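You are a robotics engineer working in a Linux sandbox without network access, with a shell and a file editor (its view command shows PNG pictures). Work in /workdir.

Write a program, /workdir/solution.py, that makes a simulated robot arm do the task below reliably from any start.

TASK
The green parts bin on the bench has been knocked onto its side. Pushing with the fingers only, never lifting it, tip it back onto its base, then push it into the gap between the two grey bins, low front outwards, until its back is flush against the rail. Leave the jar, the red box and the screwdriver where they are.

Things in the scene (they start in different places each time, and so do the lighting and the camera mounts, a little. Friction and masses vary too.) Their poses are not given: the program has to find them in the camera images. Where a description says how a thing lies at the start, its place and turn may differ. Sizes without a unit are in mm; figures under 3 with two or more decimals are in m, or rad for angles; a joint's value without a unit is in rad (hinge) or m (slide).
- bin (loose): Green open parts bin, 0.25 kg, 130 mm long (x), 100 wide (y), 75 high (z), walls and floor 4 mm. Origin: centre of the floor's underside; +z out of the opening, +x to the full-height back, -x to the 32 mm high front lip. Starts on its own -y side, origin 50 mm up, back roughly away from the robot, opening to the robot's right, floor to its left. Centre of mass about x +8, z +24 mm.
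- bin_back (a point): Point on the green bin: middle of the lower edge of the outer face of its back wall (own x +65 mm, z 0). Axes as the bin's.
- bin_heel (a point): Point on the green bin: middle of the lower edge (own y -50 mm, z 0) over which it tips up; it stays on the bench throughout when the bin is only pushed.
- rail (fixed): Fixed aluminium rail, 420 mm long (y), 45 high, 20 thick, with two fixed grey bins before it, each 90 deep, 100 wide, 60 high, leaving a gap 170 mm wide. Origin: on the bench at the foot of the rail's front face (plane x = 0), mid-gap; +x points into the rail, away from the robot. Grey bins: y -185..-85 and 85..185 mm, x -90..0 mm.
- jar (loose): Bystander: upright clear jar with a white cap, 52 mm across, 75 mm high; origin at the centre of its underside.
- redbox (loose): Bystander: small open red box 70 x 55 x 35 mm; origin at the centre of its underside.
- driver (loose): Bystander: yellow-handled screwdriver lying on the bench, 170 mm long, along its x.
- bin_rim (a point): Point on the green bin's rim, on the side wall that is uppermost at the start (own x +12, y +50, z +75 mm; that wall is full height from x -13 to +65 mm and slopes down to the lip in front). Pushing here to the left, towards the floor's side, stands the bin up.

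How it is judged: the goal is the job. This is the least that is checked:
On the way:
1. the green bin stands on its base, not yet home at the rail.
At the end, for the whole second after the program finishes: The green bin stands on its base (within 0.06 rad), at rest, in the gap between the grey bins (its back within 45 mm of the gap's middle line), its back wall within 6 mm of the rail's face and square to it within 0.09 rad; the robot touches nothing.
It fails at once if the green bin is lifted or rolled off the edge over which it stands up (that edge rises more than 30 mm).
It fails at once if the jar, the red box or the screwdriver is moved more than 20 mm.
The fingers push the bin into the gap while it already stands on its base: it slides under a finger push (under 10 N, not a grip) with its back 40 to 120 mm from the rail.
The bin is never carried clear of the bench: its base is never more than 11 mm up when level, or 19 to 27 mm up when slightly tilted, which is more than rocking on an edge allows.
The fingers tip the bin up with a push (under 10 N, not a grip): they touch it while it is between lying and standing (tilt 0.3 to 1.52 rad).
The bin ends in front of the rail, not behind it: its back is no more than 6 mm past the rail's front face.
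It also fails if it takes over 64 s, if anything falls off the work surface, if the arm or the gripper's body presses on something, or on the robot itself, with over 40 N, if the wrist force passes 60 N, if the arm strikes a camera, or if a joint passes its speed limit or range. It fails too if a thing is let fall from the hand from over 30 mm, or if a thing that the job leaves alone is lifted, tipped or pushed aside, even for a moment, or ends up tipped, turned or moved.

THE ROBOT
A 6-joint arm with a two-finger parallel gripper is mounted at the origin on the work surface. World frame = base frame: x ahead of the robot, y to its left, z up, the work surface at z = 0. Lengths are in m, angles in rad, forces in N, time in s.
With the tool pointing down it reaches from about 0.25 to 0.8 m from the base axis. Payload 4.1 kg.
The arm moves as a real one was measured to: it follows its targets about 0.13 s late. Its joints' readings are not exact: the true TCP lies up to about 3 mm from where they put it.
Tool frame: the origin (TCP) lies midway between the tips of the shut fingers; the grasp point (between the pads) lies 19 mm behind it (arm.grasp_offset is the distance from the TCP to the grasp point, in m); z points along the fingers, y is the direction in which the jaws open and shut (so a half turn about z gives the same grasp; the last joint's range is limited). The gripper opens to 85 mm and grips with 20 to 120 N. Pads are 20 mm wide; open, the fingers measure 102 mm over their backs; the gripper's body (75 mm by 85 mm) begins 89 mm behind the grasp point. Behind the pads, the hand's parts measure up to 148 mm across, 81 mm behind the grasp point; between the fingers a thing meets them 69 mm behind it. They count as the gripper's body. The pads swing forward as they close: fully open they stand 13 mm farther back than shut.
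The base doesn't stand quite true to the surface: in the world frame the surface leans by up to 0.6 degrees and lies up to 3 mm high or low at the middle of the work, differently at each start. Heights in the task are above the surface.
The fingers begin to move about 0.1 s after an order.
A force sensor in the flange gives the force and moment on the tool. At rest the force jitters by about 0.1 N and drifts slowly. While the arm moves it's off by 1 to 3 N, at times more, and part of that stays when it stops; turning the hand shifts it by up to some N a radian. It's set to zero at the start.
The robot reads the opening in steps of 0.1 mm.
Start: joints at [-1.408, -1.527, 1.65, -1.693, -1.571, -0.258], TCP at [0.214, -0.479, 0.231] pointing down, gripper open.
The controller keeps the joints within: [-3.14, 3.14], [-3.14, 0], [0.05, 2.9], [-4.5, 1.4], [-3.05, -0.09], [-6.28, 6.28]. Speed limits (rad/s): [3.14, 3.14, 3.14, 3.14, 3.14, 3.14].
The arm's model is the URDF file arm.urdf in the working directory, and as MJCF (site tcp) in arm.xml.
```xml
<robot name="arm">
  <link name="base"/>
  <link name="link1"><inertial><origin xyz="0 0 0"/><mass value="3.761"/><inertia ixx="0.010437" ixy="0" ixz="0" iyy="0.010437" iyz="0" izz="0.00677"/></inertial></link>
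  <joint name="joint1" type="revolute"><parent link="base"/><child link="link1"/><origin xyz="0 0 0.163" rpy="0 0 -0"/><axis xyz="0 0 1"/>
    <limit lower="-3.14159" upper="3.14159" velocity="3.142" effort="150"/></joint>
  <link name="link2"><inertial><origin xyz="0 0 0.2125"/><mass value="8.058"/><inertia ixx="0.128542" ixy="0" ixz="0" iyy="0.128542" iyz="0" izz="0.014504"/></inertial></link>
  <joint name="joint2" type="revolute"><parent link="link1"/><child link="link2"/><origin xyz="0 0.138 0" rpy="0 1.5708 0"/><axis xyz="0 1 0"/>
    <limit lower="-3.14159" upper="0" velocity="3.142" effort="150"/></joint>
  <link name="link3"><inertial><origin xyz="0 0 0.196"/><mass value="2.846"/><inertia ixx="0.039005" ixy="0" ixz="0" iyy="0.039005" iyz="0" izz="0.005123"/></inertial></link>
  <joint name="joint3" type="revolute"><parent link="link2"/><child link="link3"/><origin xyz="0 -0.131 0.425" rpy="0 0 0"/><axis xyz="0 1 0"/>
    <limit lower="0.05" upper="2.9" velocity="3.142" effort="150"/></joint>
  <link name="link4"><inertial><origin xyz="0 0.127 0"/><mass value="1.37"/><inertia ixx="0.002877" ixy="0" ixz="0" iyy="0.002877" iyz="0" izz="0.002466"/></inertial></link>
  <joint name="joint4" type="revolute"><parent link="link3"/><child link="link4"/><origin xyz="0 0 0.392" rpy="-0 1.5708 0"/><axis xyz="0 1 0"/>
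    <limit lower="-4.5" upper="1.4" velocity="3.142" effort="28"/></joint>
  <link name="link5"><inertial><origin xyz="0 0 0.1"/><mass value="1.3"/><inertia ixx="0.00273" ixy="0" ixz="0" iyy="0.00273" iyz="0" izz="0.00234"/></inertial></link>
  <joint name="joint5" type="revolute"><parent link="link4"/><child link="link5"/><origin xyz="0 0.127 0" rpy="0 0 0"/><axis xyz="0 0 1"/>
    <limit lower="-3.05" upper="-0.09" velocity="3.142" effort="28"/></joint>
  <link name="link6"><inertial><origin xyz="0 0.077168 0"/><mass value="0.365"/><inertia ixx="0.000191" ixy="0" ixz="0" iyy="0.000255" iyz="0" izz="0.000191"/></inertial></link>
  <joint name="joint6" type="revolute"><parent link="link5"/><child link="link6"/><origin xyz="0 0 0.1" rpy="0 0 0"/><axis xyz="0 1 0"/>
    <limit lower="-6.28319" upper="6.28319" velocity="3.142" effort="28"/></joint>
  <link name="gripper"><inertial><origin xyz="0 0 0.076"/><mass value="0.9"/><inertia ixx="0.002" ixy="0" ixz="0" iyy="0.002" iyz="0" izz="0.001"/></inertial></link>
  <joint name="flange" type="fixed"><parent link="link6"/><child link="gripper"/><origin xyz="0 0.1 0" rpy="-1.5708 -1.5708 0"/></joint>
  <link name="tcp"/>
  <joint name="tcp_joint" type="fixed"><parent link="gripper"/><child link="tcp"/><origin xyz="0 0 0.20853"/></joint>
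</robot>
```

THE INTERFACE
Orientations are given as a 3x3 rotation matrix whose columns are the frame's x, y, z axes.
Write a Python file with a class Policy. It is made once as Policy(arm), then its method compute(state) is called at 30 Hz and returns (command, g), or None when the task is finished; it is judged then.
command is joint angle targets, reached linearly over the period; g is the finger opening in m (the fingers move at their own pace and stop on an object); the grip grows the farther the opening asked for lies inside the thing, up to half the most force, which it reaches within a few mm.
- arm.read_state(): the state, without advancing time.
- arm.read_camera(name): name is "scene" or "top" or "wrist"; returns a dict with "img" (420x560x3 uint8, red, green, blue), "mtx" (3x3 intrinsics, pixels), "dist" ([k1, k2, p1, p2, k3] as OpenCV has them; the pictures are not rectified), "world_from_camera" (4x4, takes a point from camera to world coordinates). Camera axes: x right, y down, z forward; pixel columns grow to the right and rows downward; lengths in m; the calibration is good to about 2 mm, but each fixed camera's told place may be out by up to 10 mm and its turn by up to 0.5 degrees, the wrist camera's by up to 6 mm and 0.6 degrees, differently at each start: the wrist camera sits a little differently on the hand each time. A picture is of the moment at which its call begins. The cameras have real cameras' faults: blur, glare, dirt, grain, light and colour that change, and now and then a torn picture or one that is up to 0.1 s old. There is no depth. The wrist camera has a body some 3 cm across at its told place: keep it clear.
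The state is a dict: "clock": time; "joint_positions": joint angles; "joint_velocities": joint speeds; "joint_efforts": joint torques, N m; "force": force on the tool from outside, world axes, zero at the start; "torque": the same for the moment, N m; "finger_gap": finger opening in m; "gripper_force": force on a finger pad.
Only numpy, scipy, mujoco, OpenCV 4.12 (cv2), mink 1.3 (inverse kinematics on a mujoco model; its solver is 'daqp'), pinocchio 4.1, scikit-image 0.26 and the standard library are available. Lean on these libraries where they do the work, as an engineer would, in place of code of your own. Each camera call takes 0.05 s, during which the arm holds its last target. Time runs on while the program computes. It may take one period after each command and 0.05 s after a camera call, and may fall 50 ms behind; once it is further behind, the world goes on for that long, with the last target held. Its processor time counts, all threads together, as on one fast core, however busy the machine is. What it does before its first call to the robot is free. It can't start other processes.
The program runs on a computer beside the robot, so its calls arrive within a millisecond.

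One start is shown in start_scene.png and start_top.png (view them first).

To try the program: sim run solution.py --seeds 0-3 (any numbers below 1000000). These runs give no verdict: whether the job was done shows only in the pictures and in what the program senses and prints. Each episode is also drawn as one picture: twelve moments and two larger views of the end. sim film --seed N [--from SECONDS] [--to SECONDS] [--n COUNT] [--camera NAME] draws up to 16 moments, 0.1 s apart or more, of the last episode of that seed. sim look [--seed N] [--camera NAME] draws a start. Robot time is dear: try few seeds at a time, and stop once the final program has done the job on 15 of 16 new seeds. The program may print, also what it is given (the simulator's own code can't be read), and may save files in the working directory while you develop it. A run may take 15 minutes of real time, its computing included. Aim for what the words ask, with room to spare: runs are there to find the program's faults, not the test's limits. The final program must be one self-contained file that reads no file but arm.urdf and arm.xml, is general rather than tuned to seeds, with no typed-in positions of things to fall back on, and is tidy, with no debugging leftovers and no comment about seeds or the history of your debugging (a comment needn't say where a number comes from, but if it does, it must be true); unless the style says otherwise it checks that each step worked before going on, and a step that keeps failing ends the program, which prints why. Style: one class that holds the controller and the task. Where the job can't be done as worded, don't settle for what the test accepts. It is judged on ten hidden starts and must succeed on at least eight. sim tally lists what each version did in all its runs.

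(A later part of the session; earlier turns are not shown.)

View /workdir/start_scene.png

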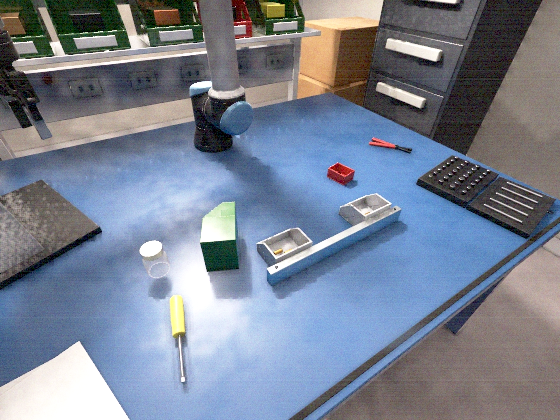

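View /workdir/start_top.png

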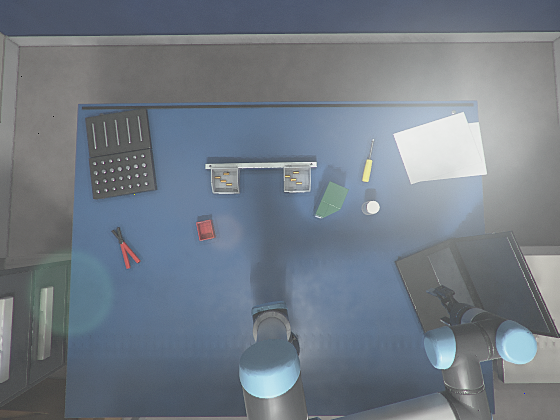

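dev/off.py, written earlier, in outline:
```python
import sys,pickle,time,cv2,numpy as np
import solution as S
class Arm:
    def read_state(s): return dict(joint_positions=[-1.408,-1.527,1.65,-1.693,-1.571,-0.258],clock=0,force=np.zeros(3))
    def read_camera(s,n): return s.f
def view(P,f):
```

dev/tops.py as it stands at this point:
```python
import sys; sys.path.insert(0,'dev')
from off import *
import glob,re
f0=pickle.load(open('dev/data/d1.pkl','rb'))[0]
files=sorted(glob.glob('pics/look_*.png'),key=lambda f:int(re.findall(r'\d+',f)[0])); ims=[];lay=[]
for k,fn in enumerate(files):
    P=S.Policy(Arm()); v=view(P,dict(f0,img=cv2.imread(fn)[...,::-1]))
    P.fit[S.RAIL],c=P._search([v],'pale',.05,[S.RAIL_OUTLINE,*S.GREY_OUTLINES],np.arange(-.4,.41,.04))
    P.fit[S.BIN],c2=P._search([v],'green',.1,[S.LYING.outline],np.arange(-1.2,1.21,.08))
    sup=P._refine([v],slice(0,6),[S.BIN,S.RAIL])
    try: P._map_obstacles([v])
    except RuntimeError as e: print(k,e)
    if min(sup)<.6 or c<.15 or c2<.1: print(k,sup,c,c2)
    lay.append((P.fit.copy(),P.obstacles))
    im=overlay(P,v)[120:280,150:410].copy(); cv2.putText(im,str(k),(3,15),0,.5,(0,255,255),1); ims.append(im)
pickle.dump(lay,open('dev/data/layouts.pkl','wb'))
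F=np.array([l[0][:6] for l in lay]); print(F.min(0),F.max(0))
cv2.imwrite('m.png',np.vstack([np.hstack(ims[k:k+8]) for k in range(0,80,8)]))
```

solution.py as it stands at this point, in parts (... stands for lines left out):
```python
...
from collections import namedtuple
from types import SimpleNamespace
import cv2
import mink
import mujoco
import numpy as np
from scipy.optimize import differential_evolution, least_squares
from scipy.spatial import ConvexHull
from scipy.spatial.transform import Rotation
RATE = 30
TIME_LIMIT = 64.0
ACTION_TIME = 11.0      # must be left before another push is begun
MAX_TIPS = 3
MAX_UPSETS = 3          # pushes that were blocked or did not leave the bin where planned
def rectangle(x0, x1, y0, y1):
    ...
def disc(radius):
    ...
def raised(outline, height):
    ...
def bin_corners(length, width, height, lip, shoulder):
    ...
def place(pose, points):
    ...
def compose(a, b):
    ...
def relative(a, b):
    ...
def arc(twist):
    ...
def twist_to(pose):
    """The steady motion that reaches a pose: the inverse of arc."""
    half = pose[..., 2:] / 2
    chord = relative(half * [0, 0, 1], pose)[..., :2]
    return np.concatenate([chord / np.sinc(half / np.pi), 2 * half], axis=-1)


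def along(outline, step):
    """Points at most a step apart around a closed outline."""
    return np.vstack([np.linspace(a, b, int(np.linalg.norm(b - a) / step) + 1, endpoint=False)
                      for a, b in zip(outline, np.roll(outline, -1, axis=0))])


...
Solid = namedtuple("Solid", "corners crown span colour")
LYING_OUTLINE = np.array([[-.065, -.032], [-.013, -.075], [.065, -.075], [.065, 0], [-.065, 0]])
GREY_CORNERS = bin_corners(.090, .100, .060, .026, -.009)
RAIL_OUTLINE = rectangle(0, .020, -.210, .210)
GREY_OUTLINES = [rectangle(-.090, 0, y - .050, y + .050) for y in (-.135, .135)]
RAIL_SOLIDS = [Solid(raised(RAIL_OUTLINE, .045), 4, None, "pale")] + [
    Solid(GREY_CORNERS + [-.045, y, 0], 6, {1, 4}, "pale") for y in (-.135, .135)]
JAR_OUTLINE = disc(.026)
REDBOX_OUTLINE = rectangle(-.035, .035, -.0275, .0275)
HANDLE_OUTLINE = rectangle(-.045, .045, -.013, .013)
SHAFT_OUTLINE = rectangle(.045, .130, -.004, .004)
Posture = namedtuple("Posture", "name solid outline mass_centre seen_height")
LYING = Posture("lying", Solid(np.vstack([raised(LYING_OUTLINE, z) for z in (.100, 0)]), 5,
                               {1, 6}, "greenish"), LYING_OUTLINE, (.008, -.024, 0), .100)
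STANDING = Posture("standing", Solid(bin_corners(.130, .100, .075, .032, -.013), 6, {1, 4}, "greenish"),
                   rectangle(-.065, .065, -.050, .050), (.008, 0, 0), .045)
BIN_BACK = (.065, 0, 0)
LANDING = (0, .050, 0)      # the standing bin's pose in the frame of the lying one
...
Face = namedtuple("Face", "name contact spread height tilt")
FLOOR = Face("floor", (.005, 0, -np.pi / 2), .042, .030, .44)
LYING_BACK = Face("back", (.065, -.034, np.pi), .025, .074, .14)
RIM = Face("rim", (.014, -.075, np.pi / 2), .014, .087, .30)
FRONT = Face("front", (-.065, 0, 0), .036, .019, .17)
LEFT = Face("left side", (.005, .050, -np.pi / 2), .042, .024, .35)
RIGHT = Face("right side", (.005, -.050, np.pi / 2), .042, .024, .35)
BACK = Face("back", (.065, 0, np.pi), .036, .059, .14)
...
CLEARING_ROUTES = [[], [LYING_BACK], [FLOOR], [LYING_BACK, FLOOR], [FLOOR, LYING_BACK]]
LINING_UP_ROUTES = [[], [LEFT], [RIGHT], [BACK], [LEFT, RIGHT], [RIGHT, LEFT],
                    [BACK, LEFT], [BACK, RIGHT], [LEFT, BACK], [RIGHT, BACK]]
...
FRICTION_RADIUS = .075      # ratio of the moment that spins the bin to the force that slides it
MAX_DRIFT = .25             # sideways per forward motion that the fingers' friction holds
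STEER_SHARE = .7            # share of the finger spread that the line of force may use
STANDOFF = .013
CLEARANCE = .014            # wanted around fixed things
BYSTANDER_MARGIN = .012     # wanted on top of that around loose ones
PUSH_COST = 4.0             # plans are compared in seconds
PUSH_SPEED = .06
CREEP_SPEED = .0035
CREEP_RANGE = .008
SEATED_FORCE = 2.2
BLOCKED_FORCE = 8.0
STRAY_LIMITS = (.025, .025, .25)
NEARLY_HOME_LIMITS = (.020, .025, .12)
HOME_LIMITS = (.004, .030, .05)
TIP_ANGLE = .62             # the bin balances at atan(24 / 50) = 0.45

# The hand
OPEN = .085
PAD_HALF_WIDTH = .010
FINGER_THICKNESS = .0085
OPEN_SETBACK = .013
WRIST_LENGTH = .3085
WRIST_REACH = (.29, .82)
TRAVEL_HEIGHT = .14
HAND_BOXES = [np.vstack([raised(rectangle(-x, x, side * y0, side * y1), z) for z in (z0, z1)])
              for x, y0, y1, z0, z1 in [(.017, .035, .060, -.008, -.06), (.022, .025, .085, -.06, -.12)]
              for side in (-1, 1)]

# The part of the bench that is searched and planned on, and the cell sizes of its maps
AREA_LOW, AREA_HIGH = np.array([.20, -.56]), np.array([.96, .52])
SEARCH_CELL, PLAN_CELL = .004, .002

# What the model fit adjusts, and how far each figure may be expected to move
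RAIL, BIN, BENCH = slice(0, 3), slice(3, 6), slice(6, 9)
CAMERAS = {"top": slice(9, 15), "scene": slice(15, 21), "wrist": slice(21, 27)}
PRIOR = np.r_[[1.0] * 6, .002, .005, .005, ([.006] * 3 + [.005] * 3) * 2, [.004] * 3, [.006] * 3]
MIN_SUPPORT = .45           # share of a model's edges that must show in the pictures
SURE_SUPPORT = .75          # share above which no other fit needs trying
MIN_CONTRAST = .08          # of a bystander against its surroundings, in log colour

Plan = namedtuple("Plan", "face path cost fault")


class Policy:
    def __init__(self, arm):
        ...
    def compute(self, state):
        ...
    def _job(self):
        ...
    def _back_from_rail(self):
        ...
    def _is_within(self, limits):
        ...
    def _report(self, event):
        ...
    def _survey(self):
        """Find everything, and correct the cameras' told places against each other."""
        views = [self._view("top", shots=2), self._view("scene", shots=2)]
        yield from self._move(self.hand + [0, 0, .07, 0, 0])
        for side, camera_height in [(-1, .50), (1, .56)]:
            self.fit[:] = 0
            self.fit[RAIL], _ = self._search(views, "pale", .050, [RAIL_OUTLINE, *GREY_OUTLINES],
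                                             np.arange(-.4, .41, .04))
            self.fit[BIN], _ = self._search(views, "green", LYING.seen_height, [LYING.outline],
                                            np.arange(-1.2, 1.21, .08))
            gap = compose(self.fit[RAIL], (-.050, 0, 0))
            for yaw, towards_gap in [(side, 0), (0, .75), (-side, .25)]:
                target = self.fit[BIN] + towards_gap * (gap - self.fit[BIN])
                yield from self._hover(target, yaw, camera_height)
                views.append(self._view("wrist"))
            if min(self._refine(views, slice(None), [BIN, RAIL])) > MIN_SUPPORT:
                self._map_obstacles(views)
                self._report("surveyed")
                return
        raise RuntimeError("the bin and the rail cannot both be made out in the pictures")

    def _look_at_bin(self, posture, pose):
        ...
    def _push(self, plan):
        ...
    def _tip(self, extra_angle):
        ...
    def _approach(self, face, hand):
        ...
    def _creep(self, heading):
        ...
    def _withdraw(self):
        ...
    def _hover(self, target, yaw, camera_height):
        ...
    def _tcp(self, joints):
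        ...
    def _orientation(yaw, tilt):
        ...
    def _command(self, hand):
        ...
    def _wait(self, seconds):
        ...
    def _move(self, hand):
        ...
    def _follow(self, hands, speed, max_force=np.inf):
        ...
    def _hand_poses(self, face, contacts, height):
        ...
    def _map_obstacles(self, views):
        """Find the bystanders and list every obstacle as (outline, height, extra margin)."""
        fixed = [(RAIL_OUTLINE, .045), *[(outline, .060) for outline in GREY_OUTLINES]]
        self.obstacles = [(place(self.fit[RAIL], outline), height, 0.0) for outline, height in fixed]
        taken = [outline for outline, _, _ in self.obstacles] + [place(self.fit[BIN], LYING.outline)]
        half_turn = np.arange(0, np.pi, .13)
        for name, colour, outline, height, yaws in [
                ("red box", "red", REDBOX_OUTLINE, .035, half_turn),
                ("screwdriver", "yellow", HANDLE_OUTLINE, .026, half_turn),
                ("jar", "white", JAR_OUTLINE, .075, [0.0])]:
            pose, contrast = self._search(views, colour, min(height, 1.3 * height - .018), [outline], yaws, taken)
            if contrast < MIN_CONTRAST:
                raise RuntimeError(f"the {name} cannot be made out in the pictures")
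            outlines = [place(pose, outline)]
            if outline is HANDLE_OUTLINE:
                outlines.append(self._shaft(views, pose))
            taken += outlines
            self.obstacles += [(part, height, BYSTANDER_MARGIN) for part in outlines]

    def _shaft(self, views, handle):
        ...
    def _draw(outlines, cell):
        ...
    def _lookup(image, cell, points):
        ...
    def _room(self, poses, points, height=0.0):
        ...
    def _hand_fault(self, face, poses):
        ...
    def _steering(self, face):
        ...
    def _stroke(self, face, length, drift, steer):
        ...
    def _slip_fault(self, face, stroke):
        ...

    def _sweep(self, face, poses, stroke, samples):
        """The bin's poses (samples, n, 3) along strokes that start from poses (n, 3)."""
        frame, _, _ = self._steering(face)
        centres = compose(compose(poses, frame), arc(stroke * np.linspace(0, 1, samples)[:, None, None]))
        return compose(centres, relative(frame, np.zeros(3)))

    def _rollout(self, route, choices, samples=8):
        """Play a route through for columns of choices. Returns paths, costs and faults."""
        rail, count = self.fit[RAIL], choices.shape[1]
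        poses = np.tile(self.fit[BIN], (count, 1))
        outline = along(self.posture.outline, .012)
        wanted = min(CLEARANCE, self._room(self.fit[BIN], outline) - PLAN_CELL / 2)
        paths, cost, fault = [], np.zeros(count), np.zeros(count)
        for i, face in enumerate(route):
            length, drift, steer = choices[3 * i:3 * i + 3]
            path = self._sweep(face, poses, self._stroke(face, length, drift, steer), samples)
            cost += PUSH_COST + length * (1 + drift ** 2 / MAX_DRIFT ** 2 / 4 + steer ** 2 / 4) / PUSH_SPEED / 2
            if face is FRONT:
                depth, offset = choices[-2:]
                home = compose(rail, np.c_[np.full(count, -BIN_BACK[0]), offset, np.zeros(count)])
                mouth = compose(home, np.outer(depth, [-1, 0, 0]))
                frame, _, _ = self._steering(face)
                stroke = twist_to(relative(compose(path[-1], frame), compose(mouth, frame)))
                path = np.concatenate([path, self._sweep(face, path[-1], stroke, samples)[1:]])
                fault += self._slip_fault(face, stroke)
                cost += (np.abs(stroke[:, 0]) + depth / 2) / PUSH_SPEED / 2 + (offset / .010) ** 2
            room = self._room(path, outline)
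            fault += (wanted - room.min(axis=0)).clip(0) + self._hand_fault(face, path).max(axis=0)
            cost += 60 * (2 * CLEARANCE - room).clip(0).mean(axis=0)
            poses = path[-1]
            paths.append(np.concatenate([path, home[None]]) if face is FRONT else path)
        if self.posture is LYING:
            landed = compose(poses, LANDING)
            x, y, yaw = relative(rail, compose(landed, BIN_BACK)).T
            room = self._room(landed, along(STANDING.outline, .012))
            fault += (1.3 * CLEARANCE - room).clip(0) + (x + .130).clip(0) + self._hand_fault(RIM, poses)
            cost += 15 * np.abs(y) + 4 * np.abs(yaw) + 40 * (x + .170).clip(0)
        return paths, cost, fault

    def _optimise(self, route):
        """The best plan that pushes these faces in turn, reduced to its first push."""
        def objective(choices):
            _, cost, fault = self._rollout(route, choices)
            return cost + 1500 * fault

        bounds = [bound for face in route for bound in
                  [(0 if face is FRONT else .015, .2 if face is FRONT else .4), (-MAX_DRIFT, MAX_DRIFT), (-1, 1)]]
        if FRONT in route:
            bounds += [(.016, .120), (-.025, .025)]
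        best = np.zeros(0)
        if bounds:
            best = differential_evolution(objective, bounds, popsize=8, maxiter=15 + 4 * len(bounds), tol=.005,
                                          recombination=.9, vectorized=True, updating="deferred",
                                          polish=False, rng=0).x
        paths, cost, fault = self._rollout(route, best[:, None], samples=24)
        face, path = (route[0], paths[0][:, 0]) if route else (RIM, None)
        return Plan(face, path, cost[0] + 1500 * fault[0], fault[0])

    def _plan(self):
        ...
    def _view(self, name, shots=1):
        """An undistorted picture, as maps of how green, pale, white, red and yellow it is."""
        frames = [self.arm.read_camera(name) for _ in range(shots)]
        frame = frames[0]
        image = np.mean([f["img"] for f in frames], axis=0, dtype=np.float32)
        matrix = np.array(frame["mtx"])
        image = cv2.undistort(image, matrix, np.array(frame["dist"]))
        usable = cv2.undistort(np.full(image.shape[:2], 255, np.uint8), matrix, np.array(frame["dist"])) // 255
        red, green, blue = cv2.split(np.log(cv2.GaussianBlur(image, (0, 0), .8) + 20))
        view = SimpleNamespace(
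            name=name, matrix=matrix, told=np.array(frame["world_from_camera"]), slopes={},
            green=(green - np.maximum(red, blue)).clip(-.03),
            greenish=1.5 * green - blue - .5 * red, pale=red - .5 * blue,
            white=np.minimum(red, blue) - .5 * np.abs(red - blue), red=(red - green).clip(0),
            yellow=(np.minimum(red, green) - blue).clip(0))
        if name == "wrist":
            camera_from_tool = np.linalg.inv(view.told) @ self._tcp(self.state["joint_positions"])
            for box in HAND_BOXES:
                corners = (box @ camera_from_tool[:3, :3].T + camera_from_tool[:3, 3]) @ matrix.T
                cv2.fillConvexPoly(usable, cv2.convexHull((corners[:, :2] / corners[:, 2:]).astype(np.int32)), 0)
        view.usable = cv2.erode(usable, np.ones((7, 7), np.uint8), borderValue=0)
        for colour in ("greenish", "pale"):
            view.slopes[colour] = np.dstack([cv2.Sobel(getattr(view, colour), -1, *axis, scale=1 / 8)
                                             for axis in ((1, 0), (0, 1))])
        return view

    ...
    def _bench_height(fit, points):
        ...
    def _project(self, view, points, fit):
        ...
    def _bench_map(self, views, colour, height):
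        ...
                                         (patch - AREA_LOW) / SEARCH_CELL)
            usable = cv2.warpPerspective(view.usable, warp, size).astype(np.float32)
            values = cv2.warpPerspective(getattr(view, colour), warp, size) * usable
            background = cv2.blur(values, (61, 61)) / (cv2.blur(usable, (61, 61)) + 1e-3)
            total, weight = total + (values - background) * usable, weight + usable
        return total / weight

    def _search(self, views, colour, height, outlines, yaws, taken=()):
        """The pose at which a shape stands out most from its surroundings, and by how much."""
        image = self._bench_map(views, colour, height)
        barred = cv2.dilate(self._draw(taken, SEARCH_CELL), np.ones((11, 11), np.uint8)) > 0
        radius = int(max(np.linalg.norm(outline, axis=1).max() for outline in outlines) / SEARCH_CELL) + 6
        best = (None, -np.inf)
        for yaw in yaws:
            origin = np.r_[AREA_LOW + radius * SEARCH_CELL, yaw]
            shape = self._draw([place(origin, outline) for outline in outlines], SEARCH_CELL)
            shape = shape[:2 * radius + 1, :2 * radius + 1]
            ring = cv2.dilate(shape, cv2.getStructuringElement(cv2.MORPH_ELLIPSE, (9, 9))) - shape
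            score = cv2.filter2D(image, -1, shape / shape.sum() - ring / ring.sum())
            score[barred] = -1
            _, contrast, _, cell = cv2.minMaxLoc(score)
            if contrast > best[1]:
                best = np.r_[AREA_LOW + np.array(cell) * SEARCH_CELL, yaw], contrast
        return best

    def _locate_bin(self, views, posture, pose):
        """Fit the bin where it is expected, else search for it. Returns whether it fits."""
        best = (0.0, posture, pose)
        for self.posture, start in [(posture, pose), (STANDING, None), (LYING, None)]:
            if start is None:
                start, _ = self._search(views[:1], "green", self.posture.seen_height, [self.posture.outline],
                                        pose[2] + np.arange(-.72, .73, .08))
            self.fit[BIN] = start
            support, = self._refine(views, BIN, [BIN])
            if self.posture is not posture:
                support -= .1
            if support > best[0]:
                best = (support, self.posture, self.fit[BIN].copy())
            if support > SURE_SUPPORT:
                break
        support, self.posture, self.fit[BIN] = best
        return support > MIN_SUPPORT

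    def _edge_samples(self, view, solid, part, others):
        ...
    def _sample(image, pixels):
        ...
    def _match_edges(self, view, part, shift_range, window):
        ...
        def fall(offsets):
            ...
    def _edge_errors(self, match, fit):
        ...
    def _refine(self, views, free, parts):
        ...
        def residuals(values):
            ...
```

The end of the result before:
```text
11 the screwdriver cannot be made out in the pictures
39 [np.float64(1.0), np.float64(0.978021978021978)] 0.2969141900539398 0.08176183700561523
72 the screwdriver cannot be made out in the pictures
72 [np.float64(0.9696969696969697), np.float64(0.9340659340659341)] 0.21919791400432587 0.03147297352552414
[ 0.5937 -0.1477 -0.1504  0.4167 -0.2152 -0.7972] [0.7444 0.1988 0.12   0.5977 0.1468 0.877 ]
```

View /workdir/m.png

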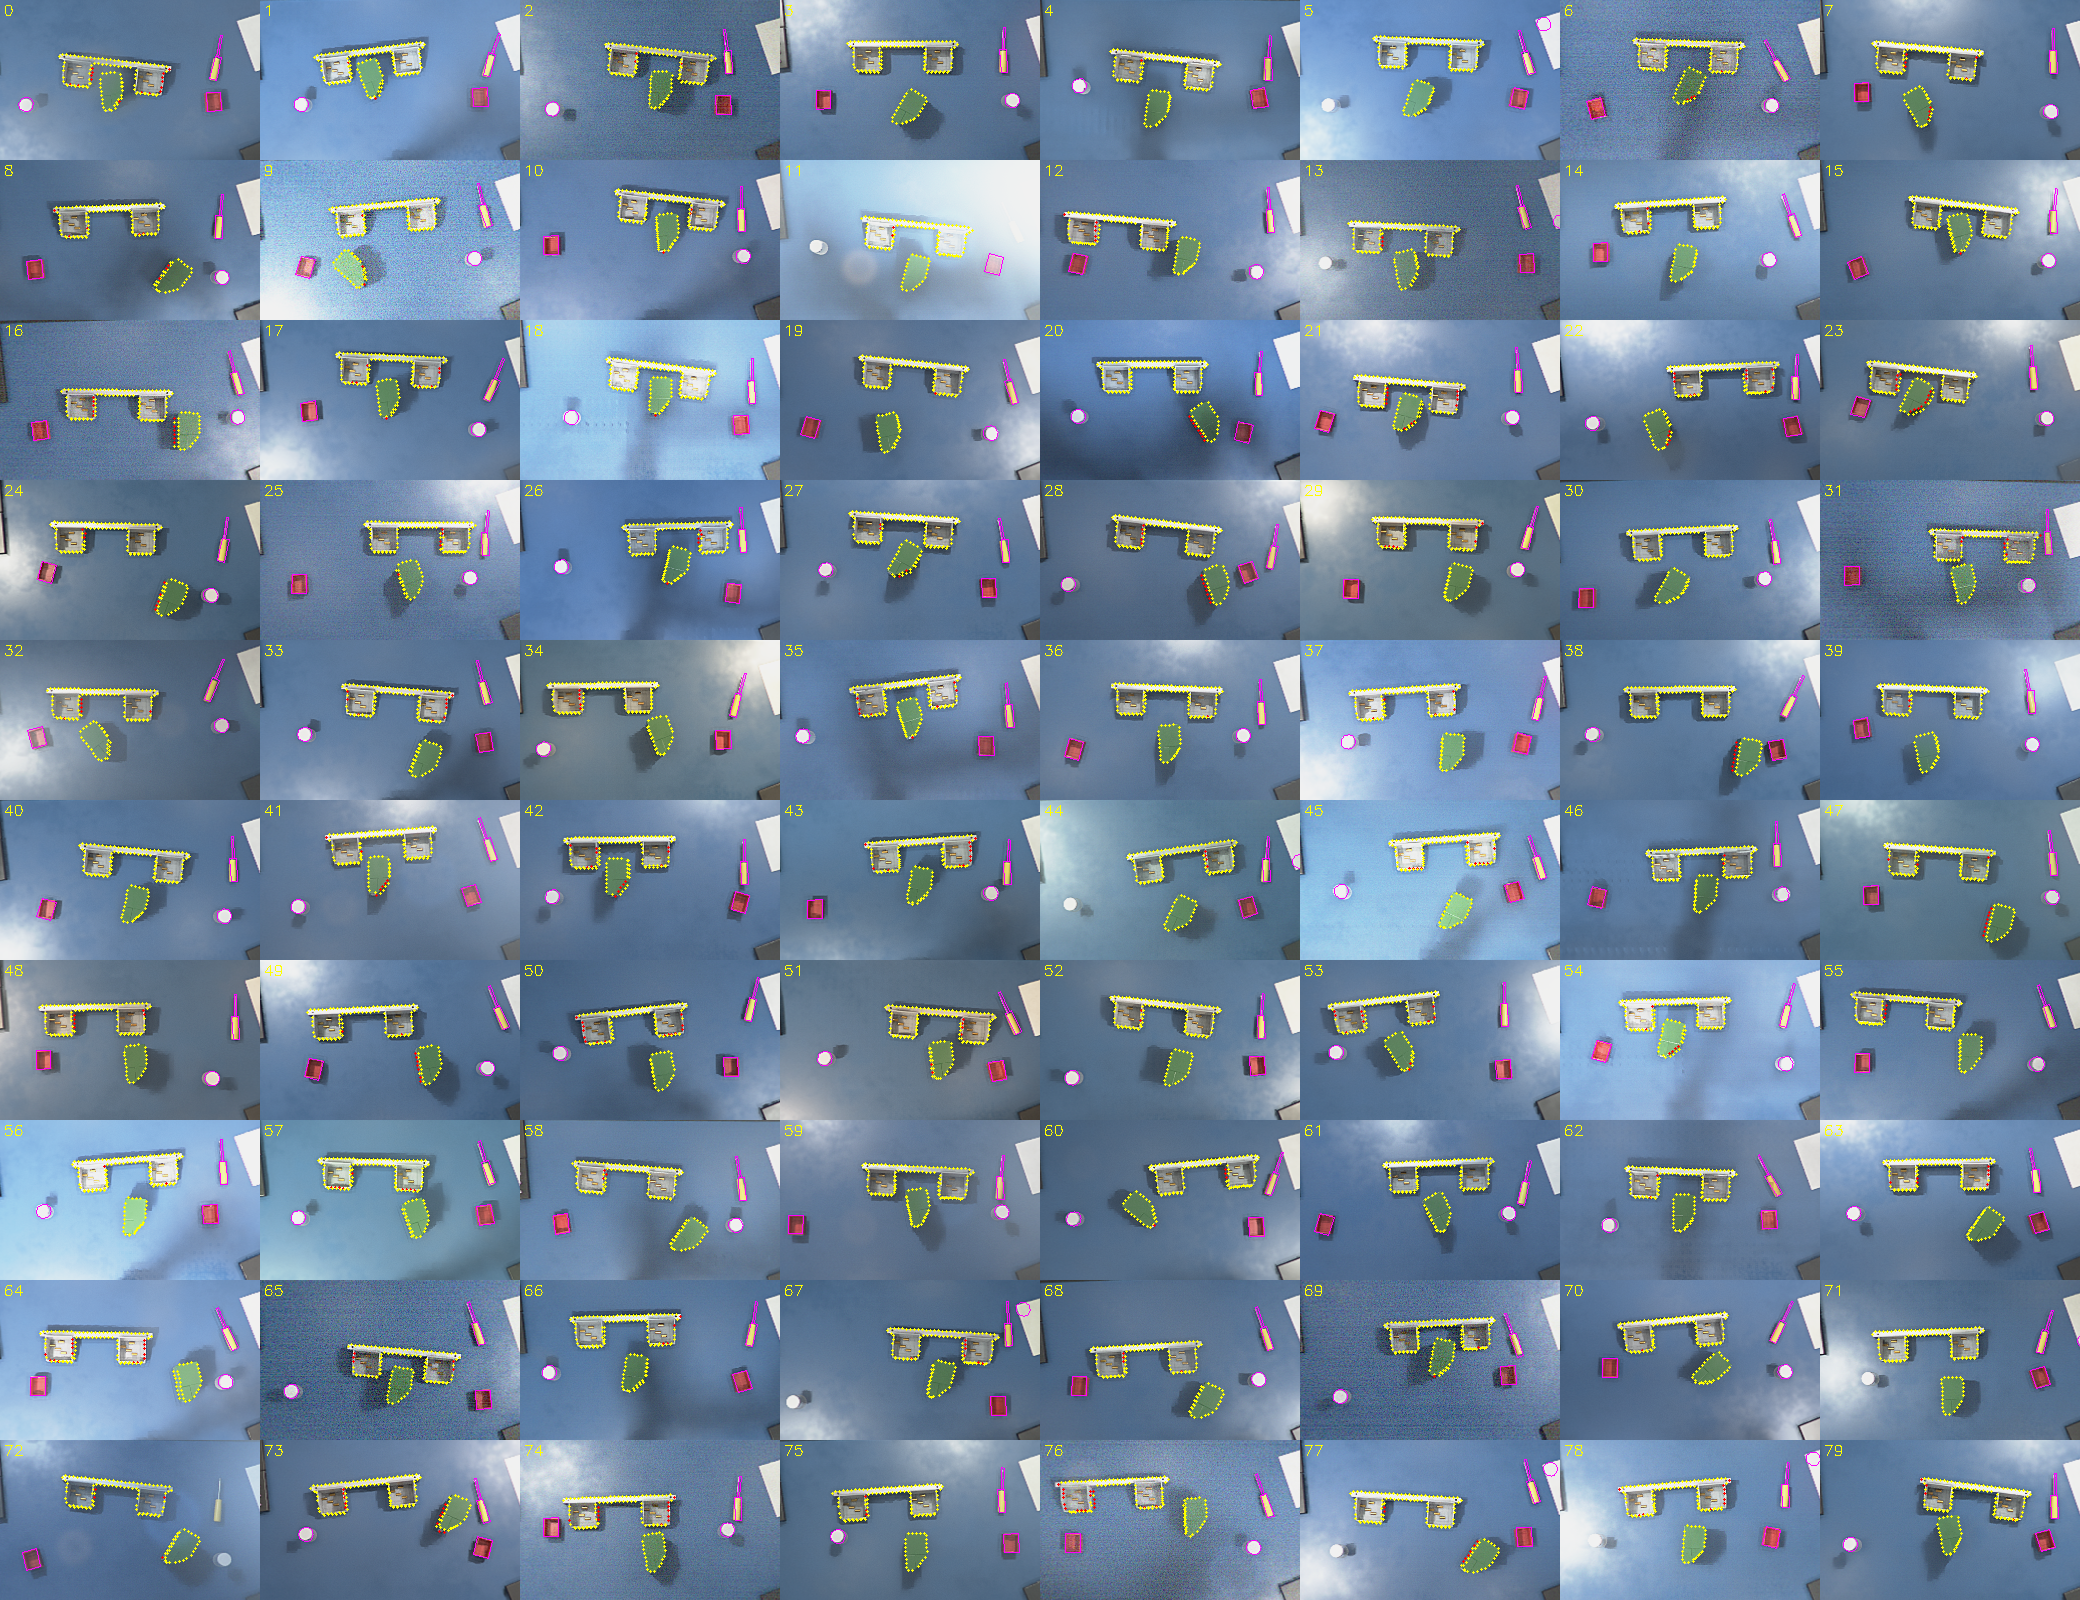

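```bash
cd /workdir; python - <<'E'
s=open('solution.py').read()
def rep(a,b):
    global s
    assert s.count(a)==1,a
    s=s.replace(a,b)
def between(a,b,new):
    global s
    i=s.index(a); j=s.index(b,i); s=s[:i]+new+s[j:]
rep("MIN_CONTRAST = .08 ","MIN_CONTRAST = .04 ")
rep('''self._search(views, "pale", .050, [RAIL_OUTLINE, *GREY_OUTLINES],
                                             np.arange(-.4, .41, .04))
            self.fit[BIN], _ = self._search(views, "green", LYING.seen_height, [LYING.outline],
                                            np.arange(-1.2, 1.21, .08))
''','''self._search(self._bench_map(views, "pale", .050),
                                             [RAIL_OUTLINE, *GREY_OUTLINES], np.arange(-.4, .41, .04))
            self.fit[BIN] = self._search_bin(views, np.arange(-1.2, 1.21, .08))
''')
rep('''                start, _ = self._search(views[:1], "green", self.posture.seen_height, [self.posture.outline],
                                        pose[2] + np.arange(-.72, .73, .08))
''','''                start = self._search_bin(views[:1], pose[2] + np.arange(-.72, .73, .08))
''')
between("        for name, colour, outline, height, yaws in [","            if contrast <",'''        for name, colour, outline, height, seen_height, yaws in [
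                ("red box", "red", REDBOX_OUTLINE, .035, .028, half_turn),
                ("screwdriver", "yellow", HANDLE_OUTLINE, .026, .015, half_turn),
                ("jar", "white", JAR_OUTLINE, .075, .073, [0.0])]:
            # The top-hat removes patches wider than a bystander, such as sheets of paper.
            image = cv2.morphologyEx(self._bench_map(views, colour, seen_height), cv2.MORPH_TOPHAT, brush(25))
            pose, contrast = self._search(image, [outline], yaws, taken)
''')
rep('''    def _search(self, views, colour, height, outlines, yaws, taken=()):
        """The pose at which a shape stands out most from its surroundings, and by how much."""
        image = self._bench_map(views, colour, height)
        barred = cv2.dilate(self._draw(taken, SEARCH_CELL), np.ones((11, 11), np.uint8)) > 0
''','''    def _search(self, image, outlines, yaws, taken=()):
        """The pose at which a shape stands out most in a bench map, and by how much."""
        barred = cv2.dilate(self._draw(taken, SEARCH_CELL), brush(11)) > 0
''')
rep("cv2.dilate(shape, cv2.getStructuringElement(cv2.MORPH_ELLIPSE, (9, 9)))","cv2.dilate(shape, brush(9))")
rep("cv2.erode(usable, np.ones((7, 7), np.uint8), borderValue=0)","cv2.erode(usable, brush(7), borderValue=0)")
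rep("    def _locate_bin(",'''    def _search_bin(self, views, yaws):
        image = self._bench_map(views, "green", self.posture.seen_height)
        return self._search(image, [self.posture.outline], yaws)[0]

    def _locate_bin(''')
rep("def along(outline",'''def brush(size):
    return cv2.getStructuringElement(cv2.MORPH_ELLIPSE, (size, size))


def along(outline''')
open('solution.py','w').write(s)
t=open('dev/tops.py').read()
t=t.replace("P._search([v],'pale',.05,","P._search(P._bench_map([v],'pale',.05),").replace("P._search([v],'green',.1,","P._search(P._bench_map([v],'green',.1),")
t=t.replace("    lay.append","    if len(P.obstacles)==7:\n        j=P.obstacles[-1][0].mean(0)\n        if j[0]>.62 or abs(j[1])>.42: print(k,'jar',j)\n    lay.append")
open('dev/tops.py','w').write(t)
E
cat > dev/plan.py <<'E'
import sys; sys.path.insert(0,'dev')
from off import *
from multiprocessing import Pool
lay=pickle.load(open('dev/data/layouts.pkl','rb'))
def one(a):
    k,(fit,ob)=a; rng=np.random.default_rng(k)
    P=S.Policy(Arm()); P.fit=fit.copy(); P.obstacles=ob; out=[]; t=time.process_time(); est=6; mf=0; minb=1
    for i in range(9):
        try: p=P._plan()
        except RuntimeError as e: out.append('FAIL'); break
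        out.append(p.face.name.split()[0]+('' if p.fault<.002 else '(%.0f)'%(p.fault*1e3))); mf=max(mf,p.fault)
        if p.face is S.RIM: P.fit[S.BIN]=S.compose(P.fit[S.BIN],S.LANDING); P.posture=S.STANDING; est+=6.3
        else:
            P.fit[S.BIN]=p.path[-1]; est+=5+np.linalg.norm(np.diff(S.compose(p.path,p.face.contact)[:,:2],axis=0),axis=1).sum()/.06
        if p.face is S.FRONT: est+=2.6; break
        P.fit[S.BIN]+=rng.normal(size=3)*[.002,.002,.015]
    t=time.process_time()-t
    return k,out,round(t,1),round(est+t),mf
if __name__=='__main__':
    L=list(enumerate(lay))
    if len(sys.argv)>1:
        rng=np.random.default_rng(1); L=[]
        while len(L)<int(sys.argv[1]):
            fit,ob=lay[rng.integers(80)]; fit=fit.copy(); fit[3:6]=rng.uniform([.42,-.22,-.85],[.6,.16,.9])
            P=S.Policy(Arm()); P.obstacles=ob
            if P._room(fit[3:6],S.along(S.LYING.outline,.004))>.008 and S.relative(fit[:3],fit[3:6])[0]<0: L.append((len(L),(fit,ob)))
        pickle.dump(L,open('dev/data/rand.pkl','wb'))
    R=Pool(4).map(one,L)
    for r in R:
        if r[4]>.002 or r[3]>44 or r[1][-1]!='front': print(r)
    print('n',np.bincount([len(r[1]) for r in R]),'time',np.percentile([r[3] for r in R],[50,90,100]))
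E
export OMP_NUM_THREADS=1; python dev/tops.py; python dev/plan.py; python dev/plan.py 200
```

```text
11 the screwdriver cannot be made out in the pictures
13 jar [ 0.628 -0.492]
39 [np.float64(1.0), np.float64(0.978021978021978)] 0.2969141900539398 0.08176183700561523
71 jar [0.956 0.296]
72 [np.float64(0.9696969696969697), np.float64(0.9340659340659341)] 0.21919791400432587 0.03147297352552414
77 jar [ 0.756 -0.464]
78 jar [ 0.796 -0.476]
[ 0.5937 -0.1477 -0.1504  0.4167 -0.2152 -0.7972] [0.7444 0.1988 0.12   0.5977 0.1468 0.877 ]
(58, ['back', 'rim', 'left', 'front'], 0.7, 46, 0)
n [ 0  0 11 37 32] time [31. 38. 46.]
(11, ['back(8)', 'rim', 'left', 'right', 'front'], 3.9, 56, np.float64(0.007999999448657036))
(92, ['back(6)', 'rim', 'left', 'front'], 1.0, 44, np.float64(0.006400000303983688))
(103, ['back(5)', 'rim', 'right', 'front'], 1.0, 40, np.float64(0.005212400108575821))
(120, ['back', 'rim', 'left', 'right', 'front'], 3.8, 60, 0)
(149, ['back(7)', 'rim', 'FAIL'], 3.4, 28, np.float64(0.007000001147389412))
(179, ['back', 'rim', 'left', 'right', 'front'], 3.7, 55, np.float64(1.6478082639326264e-05))
(194, ['back', 'rim', 'right', 'right', 'front'], 1.1, 48, 0)
n [  0   0  38 113  43   6] time [30. 39. 60.]
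```

```bash
cd /workdir; python - <<'E'
s=open('solution.py').read()
def rep(a,b):
    global s
    assert s.count(a)==1,a
    s=s.replace(a,b)
def between(a,b,new):
    global s
    i=s.index(a); j=s.index(b,i); s=s[:i]+new+s[j:]
between("        for name, colour, outline, height, seen_height","            if contrast <",'''        for name, colour, outline, height, seen_height, yaws, sectors in [
                ("red box", "red", REDBOX_OUTLINE, .035, .028, half_turn, 1),
                ("screwdriver", "yellow", HANDLE_OUTLINE, .026, .015, half_turn, 1),
                ("jar", "white", JAR_OUTLINE, .075, .073, [0.0], 6)]:
            image = self._bench_map(views, colour, seen_height)
            pose, contrast = self._search(image, [outline], yaws, taken, sectors)
''')
between("    def _search(","    def _search_bin",'''    def _search(self, image, outlines, yaws, taken=(), sectors=1):
        """The pose at which a shape stands out most in a bench map, and by how much.

        It is compared with the brightest sector of a ring around it: several sectors tell
        a small patch from the corner of a large one.
        """
        barred = cv2.dilate(self._draw(taken, SEARCH_CELL), brush(11)) > 0
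        radius = int(max(np.linalg.norm(outline, axis=1).max() for outline in outlines) / SEARCH_CELL) + 6
        bearing = np.arctan2(*np.mgrid[-radius:radius + 1, -radius:radius + 1])
        sector = np.floor(bearing / (2 * np.pi) * sectors) % sectors
        best = (None, -np.inf)
        for yaw in yaws:
            origin = np.r_[AREA_LOW + radius * SEARCH_CELL, yaw]
            shape = self._draw([place(origin, outline) for outline in outlines], SEARCH_CELL)
            shape = shape[:2 * radius + 1, :2 * radius + 1]
            ring = cv2.dilate(shape, brush(9)) - shape
            pieces = [ring * (sector == k) for k in range(sectors)]
            score = np.min([cv2.filter2D(image, -1, shape / shape.sum() - p / p.sum()) for p in pieces], axis=0)
            score[barred] = -1
            _, contrast, _, cell = cv2.minMaxLoc(score)
            if contrast > best[1]:
                best = np.r_[AREA_LOW + np.array(cell) * SEARCH_CELL, yaw], contrast
        return best

''')
open('solution.py','w').write(s)
E
cat > dev/pv.py <<'E'
import sys; sys.path.insert(0,'dev')
from off import *
L=pickle.load(open('dev/data/rand.pkl','rb')); ims=[]
for k in map(int,sys.argv[1:]):
    _,(fit,ob)=L[k]; rng=np.random.default_rng(k); P=S.Policy(Arm()); P.fit=fit.copy(); P.obstacles=ob
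    im=np.full((450,560,3),255,'u1'); px=lambda p:np.c_[(0.4-p[:,1])*700,(0.85-p[:,0])*700].astype('i4')
    for o,h,m in ob: cv2.fillPoly(im,[px(o)],(0,0,255) if m else (130,130,130))
    for i in range(7):
        cv2.polylines(im,[px(S.place(P.fit[S.BIN],P.posture.outline))],True,(0,160,0) if P.posture is S.LYING else (255,0,0))
        try: p=P._plan()
        except RuntimeError: break
        print(k,p.face.name,round(p.cost,1),round(p.fault,4),P._back_from_rail())
        if p.face is S.RIM: P.fit[S.BIN]=S.compose(P.fit[S.BIN],S.LANDING); P.posture=S.STANDING
        else: P.fit[S.BIN]=p.path[-1]; cv2.polylines(im,[px(S.compose(p.path,p.face.contact))],False,0)
        if p.face is S.FRONT: break
        P.fit[S.BIN]+=rng.normal(size=3)*[.002,.002,.015]
    cv2.putText(im,str(k),(5,20),0,.6,0); ims.append(im)
cv2.imwrite('m.png',np.vstack([np.hstack(ims[i:i+3]) for i in range(0,len(ims),3)]))
E
export OMP_NUM_THREADS=1; python dev/tops.py; python dev/pv.py 11 92 120 149 179 194
```

View /workdir/m.png

```text
11 the screwdriver cannot be made out in the pictures
39 [np.float64(1.0), np.float64(0.978021978021978)] 0.2969141900539398 0.08176183700561523
72 [np.float64(0.9696969696969697), np.float64(0.9340659340659341)] 0.21919791400432587 0.03147297352552414
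78 jar [ 0.232 -0.56 ]
[ 0.5937 -0.1477 -0.1504  0.4167 -0.2152 -0.7972] [0.7444 0.1988 0.12   0.5977 0.1468 0.877 ]
11 back 26.4 0.008 [-0.0213 -0.3686  0.4344]
11 rim 5.5 0.0 [-0.355  -0.3398 -0.2928]
11 left side 17.6 0.0 [-0.3417 -0.2931 -0.3007]
11 right side 12.7 0.0 [-0.3504 -0.3692 -0.4005]
11 front 5.4 0.0 [-0.223  -0.0223  0.0541]
92 back 21.9 0.0064 [-0.0531  0.0369 -0.6736]
92 rim 4.5 0.0 [-0.3175  0.1927 -0.2092]
92 left side 11.7 0.0 [-0.3095  0.2415 -0.1927]
92 front 6.8 0.0 [-0.336   0.1339 -0.5424]
120 back 7.2 0.0 [-0.138  -0.2625 -0.736 ]
120 rim 0.0 0.0 [-0.3788 -0.0486  0.0004]
120 left side 20.9 0.0 [-0.3802  0.004  -0.0138]
120 right side 12.6 0.0 [-0.354  -0.3762 -0.3203]
120 front 5.2 0.0 [-0.2094 -0.0082 -0.2741]
149 back 23.4 0.007 [-0.0686 -0.2294  0.6285]
149 rim 3.8 0.0 [-0.4366 -0.2678 -0.1432]
179 back 7.5 0.0 [-0.1152 -0.2903 -0.833 ]
179 rim 0.2 0.0 [-0.3457 -0.0616 -0.0122]
179 left side 18.0 0.0 [-0.3451 -0.0144 -0.009 ]
179 right side 12.0 0.0 [-0.3774 -0.2351 -0.6496]
179 front 4.9 0.0 [-0.1647  0.003  -0.3332]
194 back 7.4 0.0 [-0.0512 -0.2563 -0.6554]
194 rim 0.1 0.0 [-0.3075 -0.0531 -0.0034]
194 right side 11.1 0.0 [-0.3056  0.0005  0.0186]
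194 right side 10.3 0.0 [-0.2797  0.0687 -0.3486]
194 front 6.2 0.0 [-0.2758  0.0837 -0.3696]
```

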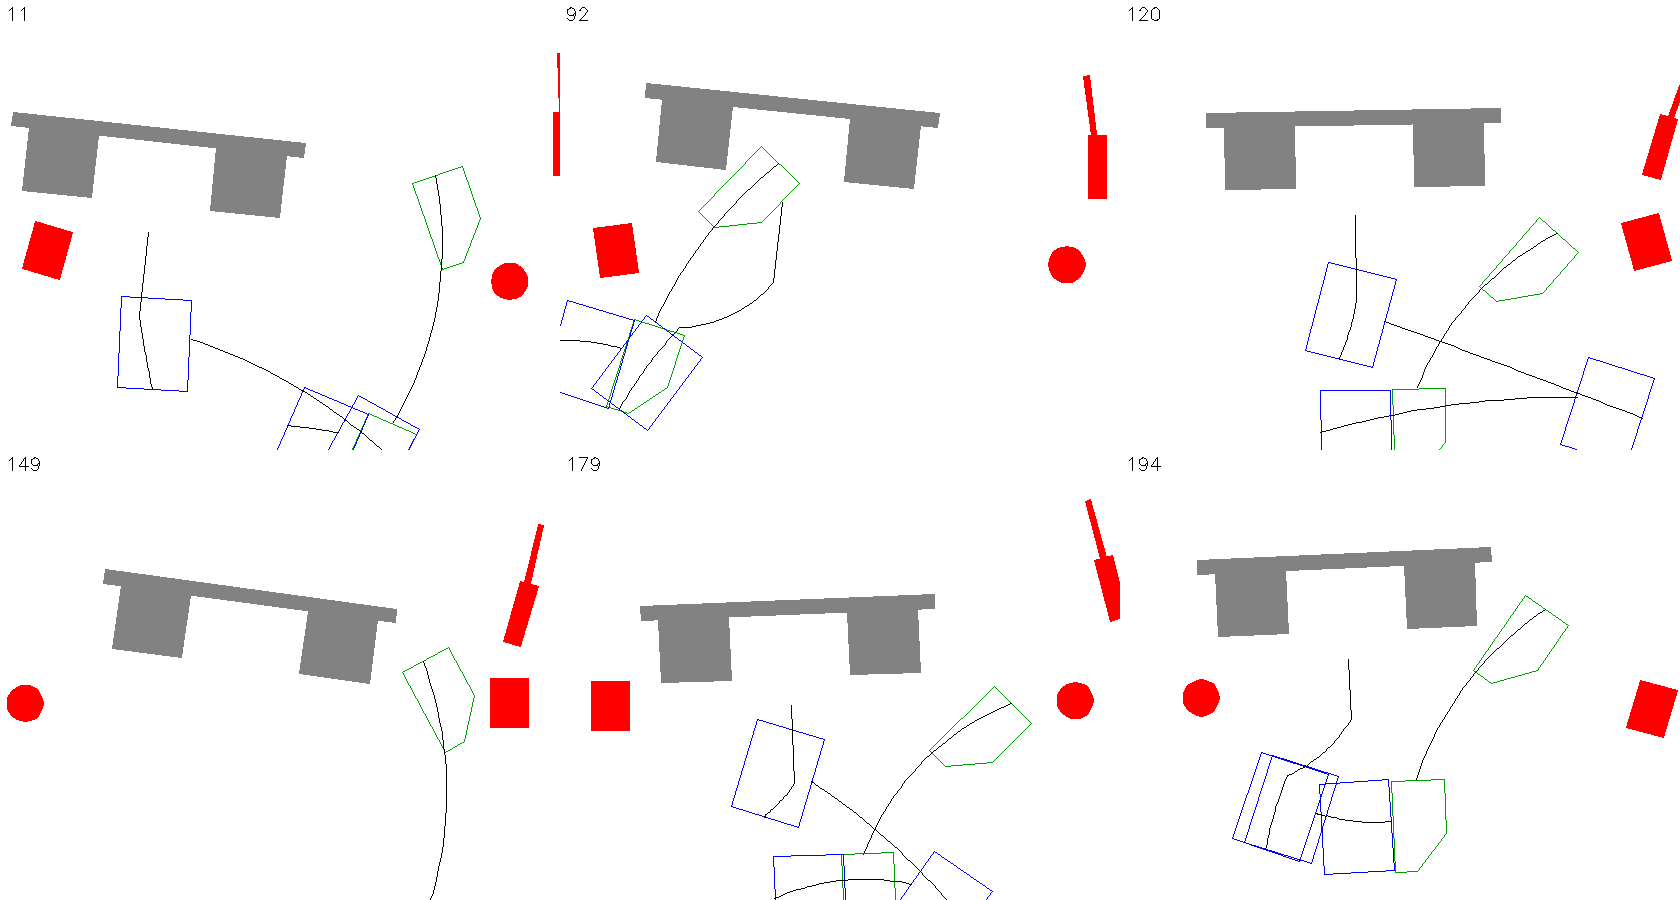

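```bash
cd /workdir; python - <<'E'
s=open('solution.py').read()
def rep(a,b):
    global s
    assert s.count(a)==1,a
    s=s.replace(a,b)
rep("brush(11)) > 0","brush(11), borderValue=1) > 0")
rep("WRIST_REACH = (.29, .82)","WRIST_REACH = (.27, .82)")
rep("choices, samples=8):","choices, samples=16):")
rep("samples=24)","samples=32)")
rep(""" + self._hand_fault(RIM, poses)
""","""
            fault += self._hand_fault(RIM, poses) + self._hand_fault(FRONT, compose(landed, (-.010, 0, 0)))
""")
rep("40 * (x + .170).clip(0)","40 * (x + .170).clip(0) + 10 * (-x - .230).clip(0)")
rep("""        paths, cost, fault = [], np""","""        lane = max(.20, abs(relative(rail, self.fit[BIN])[1]) + .07)
        paths, cost, fault = [], np""")
rep("""            cost += 60 *""","""            fault += (np.abs(relative(rail, path[-1])[:, 1]) - lane).clip(0)
            cost += 60 *""")
open('solution.py','w').write(s)
E
export OMP_NUM_THREADS=1; python dev/tops.py; python dev/plan.py; python dev/plan.py 300
```

```text
11 the screwdriver cannot be made out in the pictures
39 [np.float64(1.0), np.float64(0.978021978021978)] 0.2969141900539398 0.08176183700561523
72 [np.float64(0.9696969696969697), np.float64(0.9340659340659341)] 0.21919791400432587 0.03147297352552414
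78 jar [ 0.788 -0.488]
[ 0.5937 -0.1477 -0.1504  0.4167 -0.2152 -0.7972] [0.7444 0.1988 0.12   0.5977 0.1468 0.877 ]
(60, ['rim', 'back', 'back', 'front'], 2.0, 47, 0)
(65, ['back', 'back', 'rim', 'front(2)'], 5.2, 42, np.float64(0.002412400208413601))
(72, ['back', 'rim(2)', 'right', 'front'], 1.6, 39, np.float64(0.002417046516098531))
n [ 0  0 11 37 32] time [31. 38. 47.]
(11, ['back(8)', 'rim', 'right', 'front'], 1.5, 42, np.float64(0.008424799889326096))
(80, ['back', 'floor(2)', 'rim', 'front'], 0.8, 40, np.float64(0.002006199676543474))
(103, ['back(3)', 'rim', 'right', 'front'], 1.4, 39, np.float64(0.00279999990016222))
(130, ['back', 'floor(3)', 'rim', 'front'], 1.0, 40, np.float64(0.00321859959512949))
(147, ['back', 'rim(2)', 'front'], 0.7, 33, np.float64(0.0023640985217554533))
(149, ['back(7)', 'rim', 'right', 'front'], 1.4, 40, np.float64(0.007000001147389412))
(210, ['floor', 'rim(2)', 'front'], 0.7, 32, np.float64(0.002358158124646126))
(237, ['back', 'floor', 'rim', 'left', 'front'], 1.6, 45, 0)
(256, ['rim', 'back(2)', 'front'], 4.7, 35, np.float64(0.002399999648332596))
(289, ['back(2)', 'rim', 'front'], 0.6, 32, np.float64(0.002412400208413601))
n [  0   0  56 169  74   1] time [30. 38. 45.]
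```

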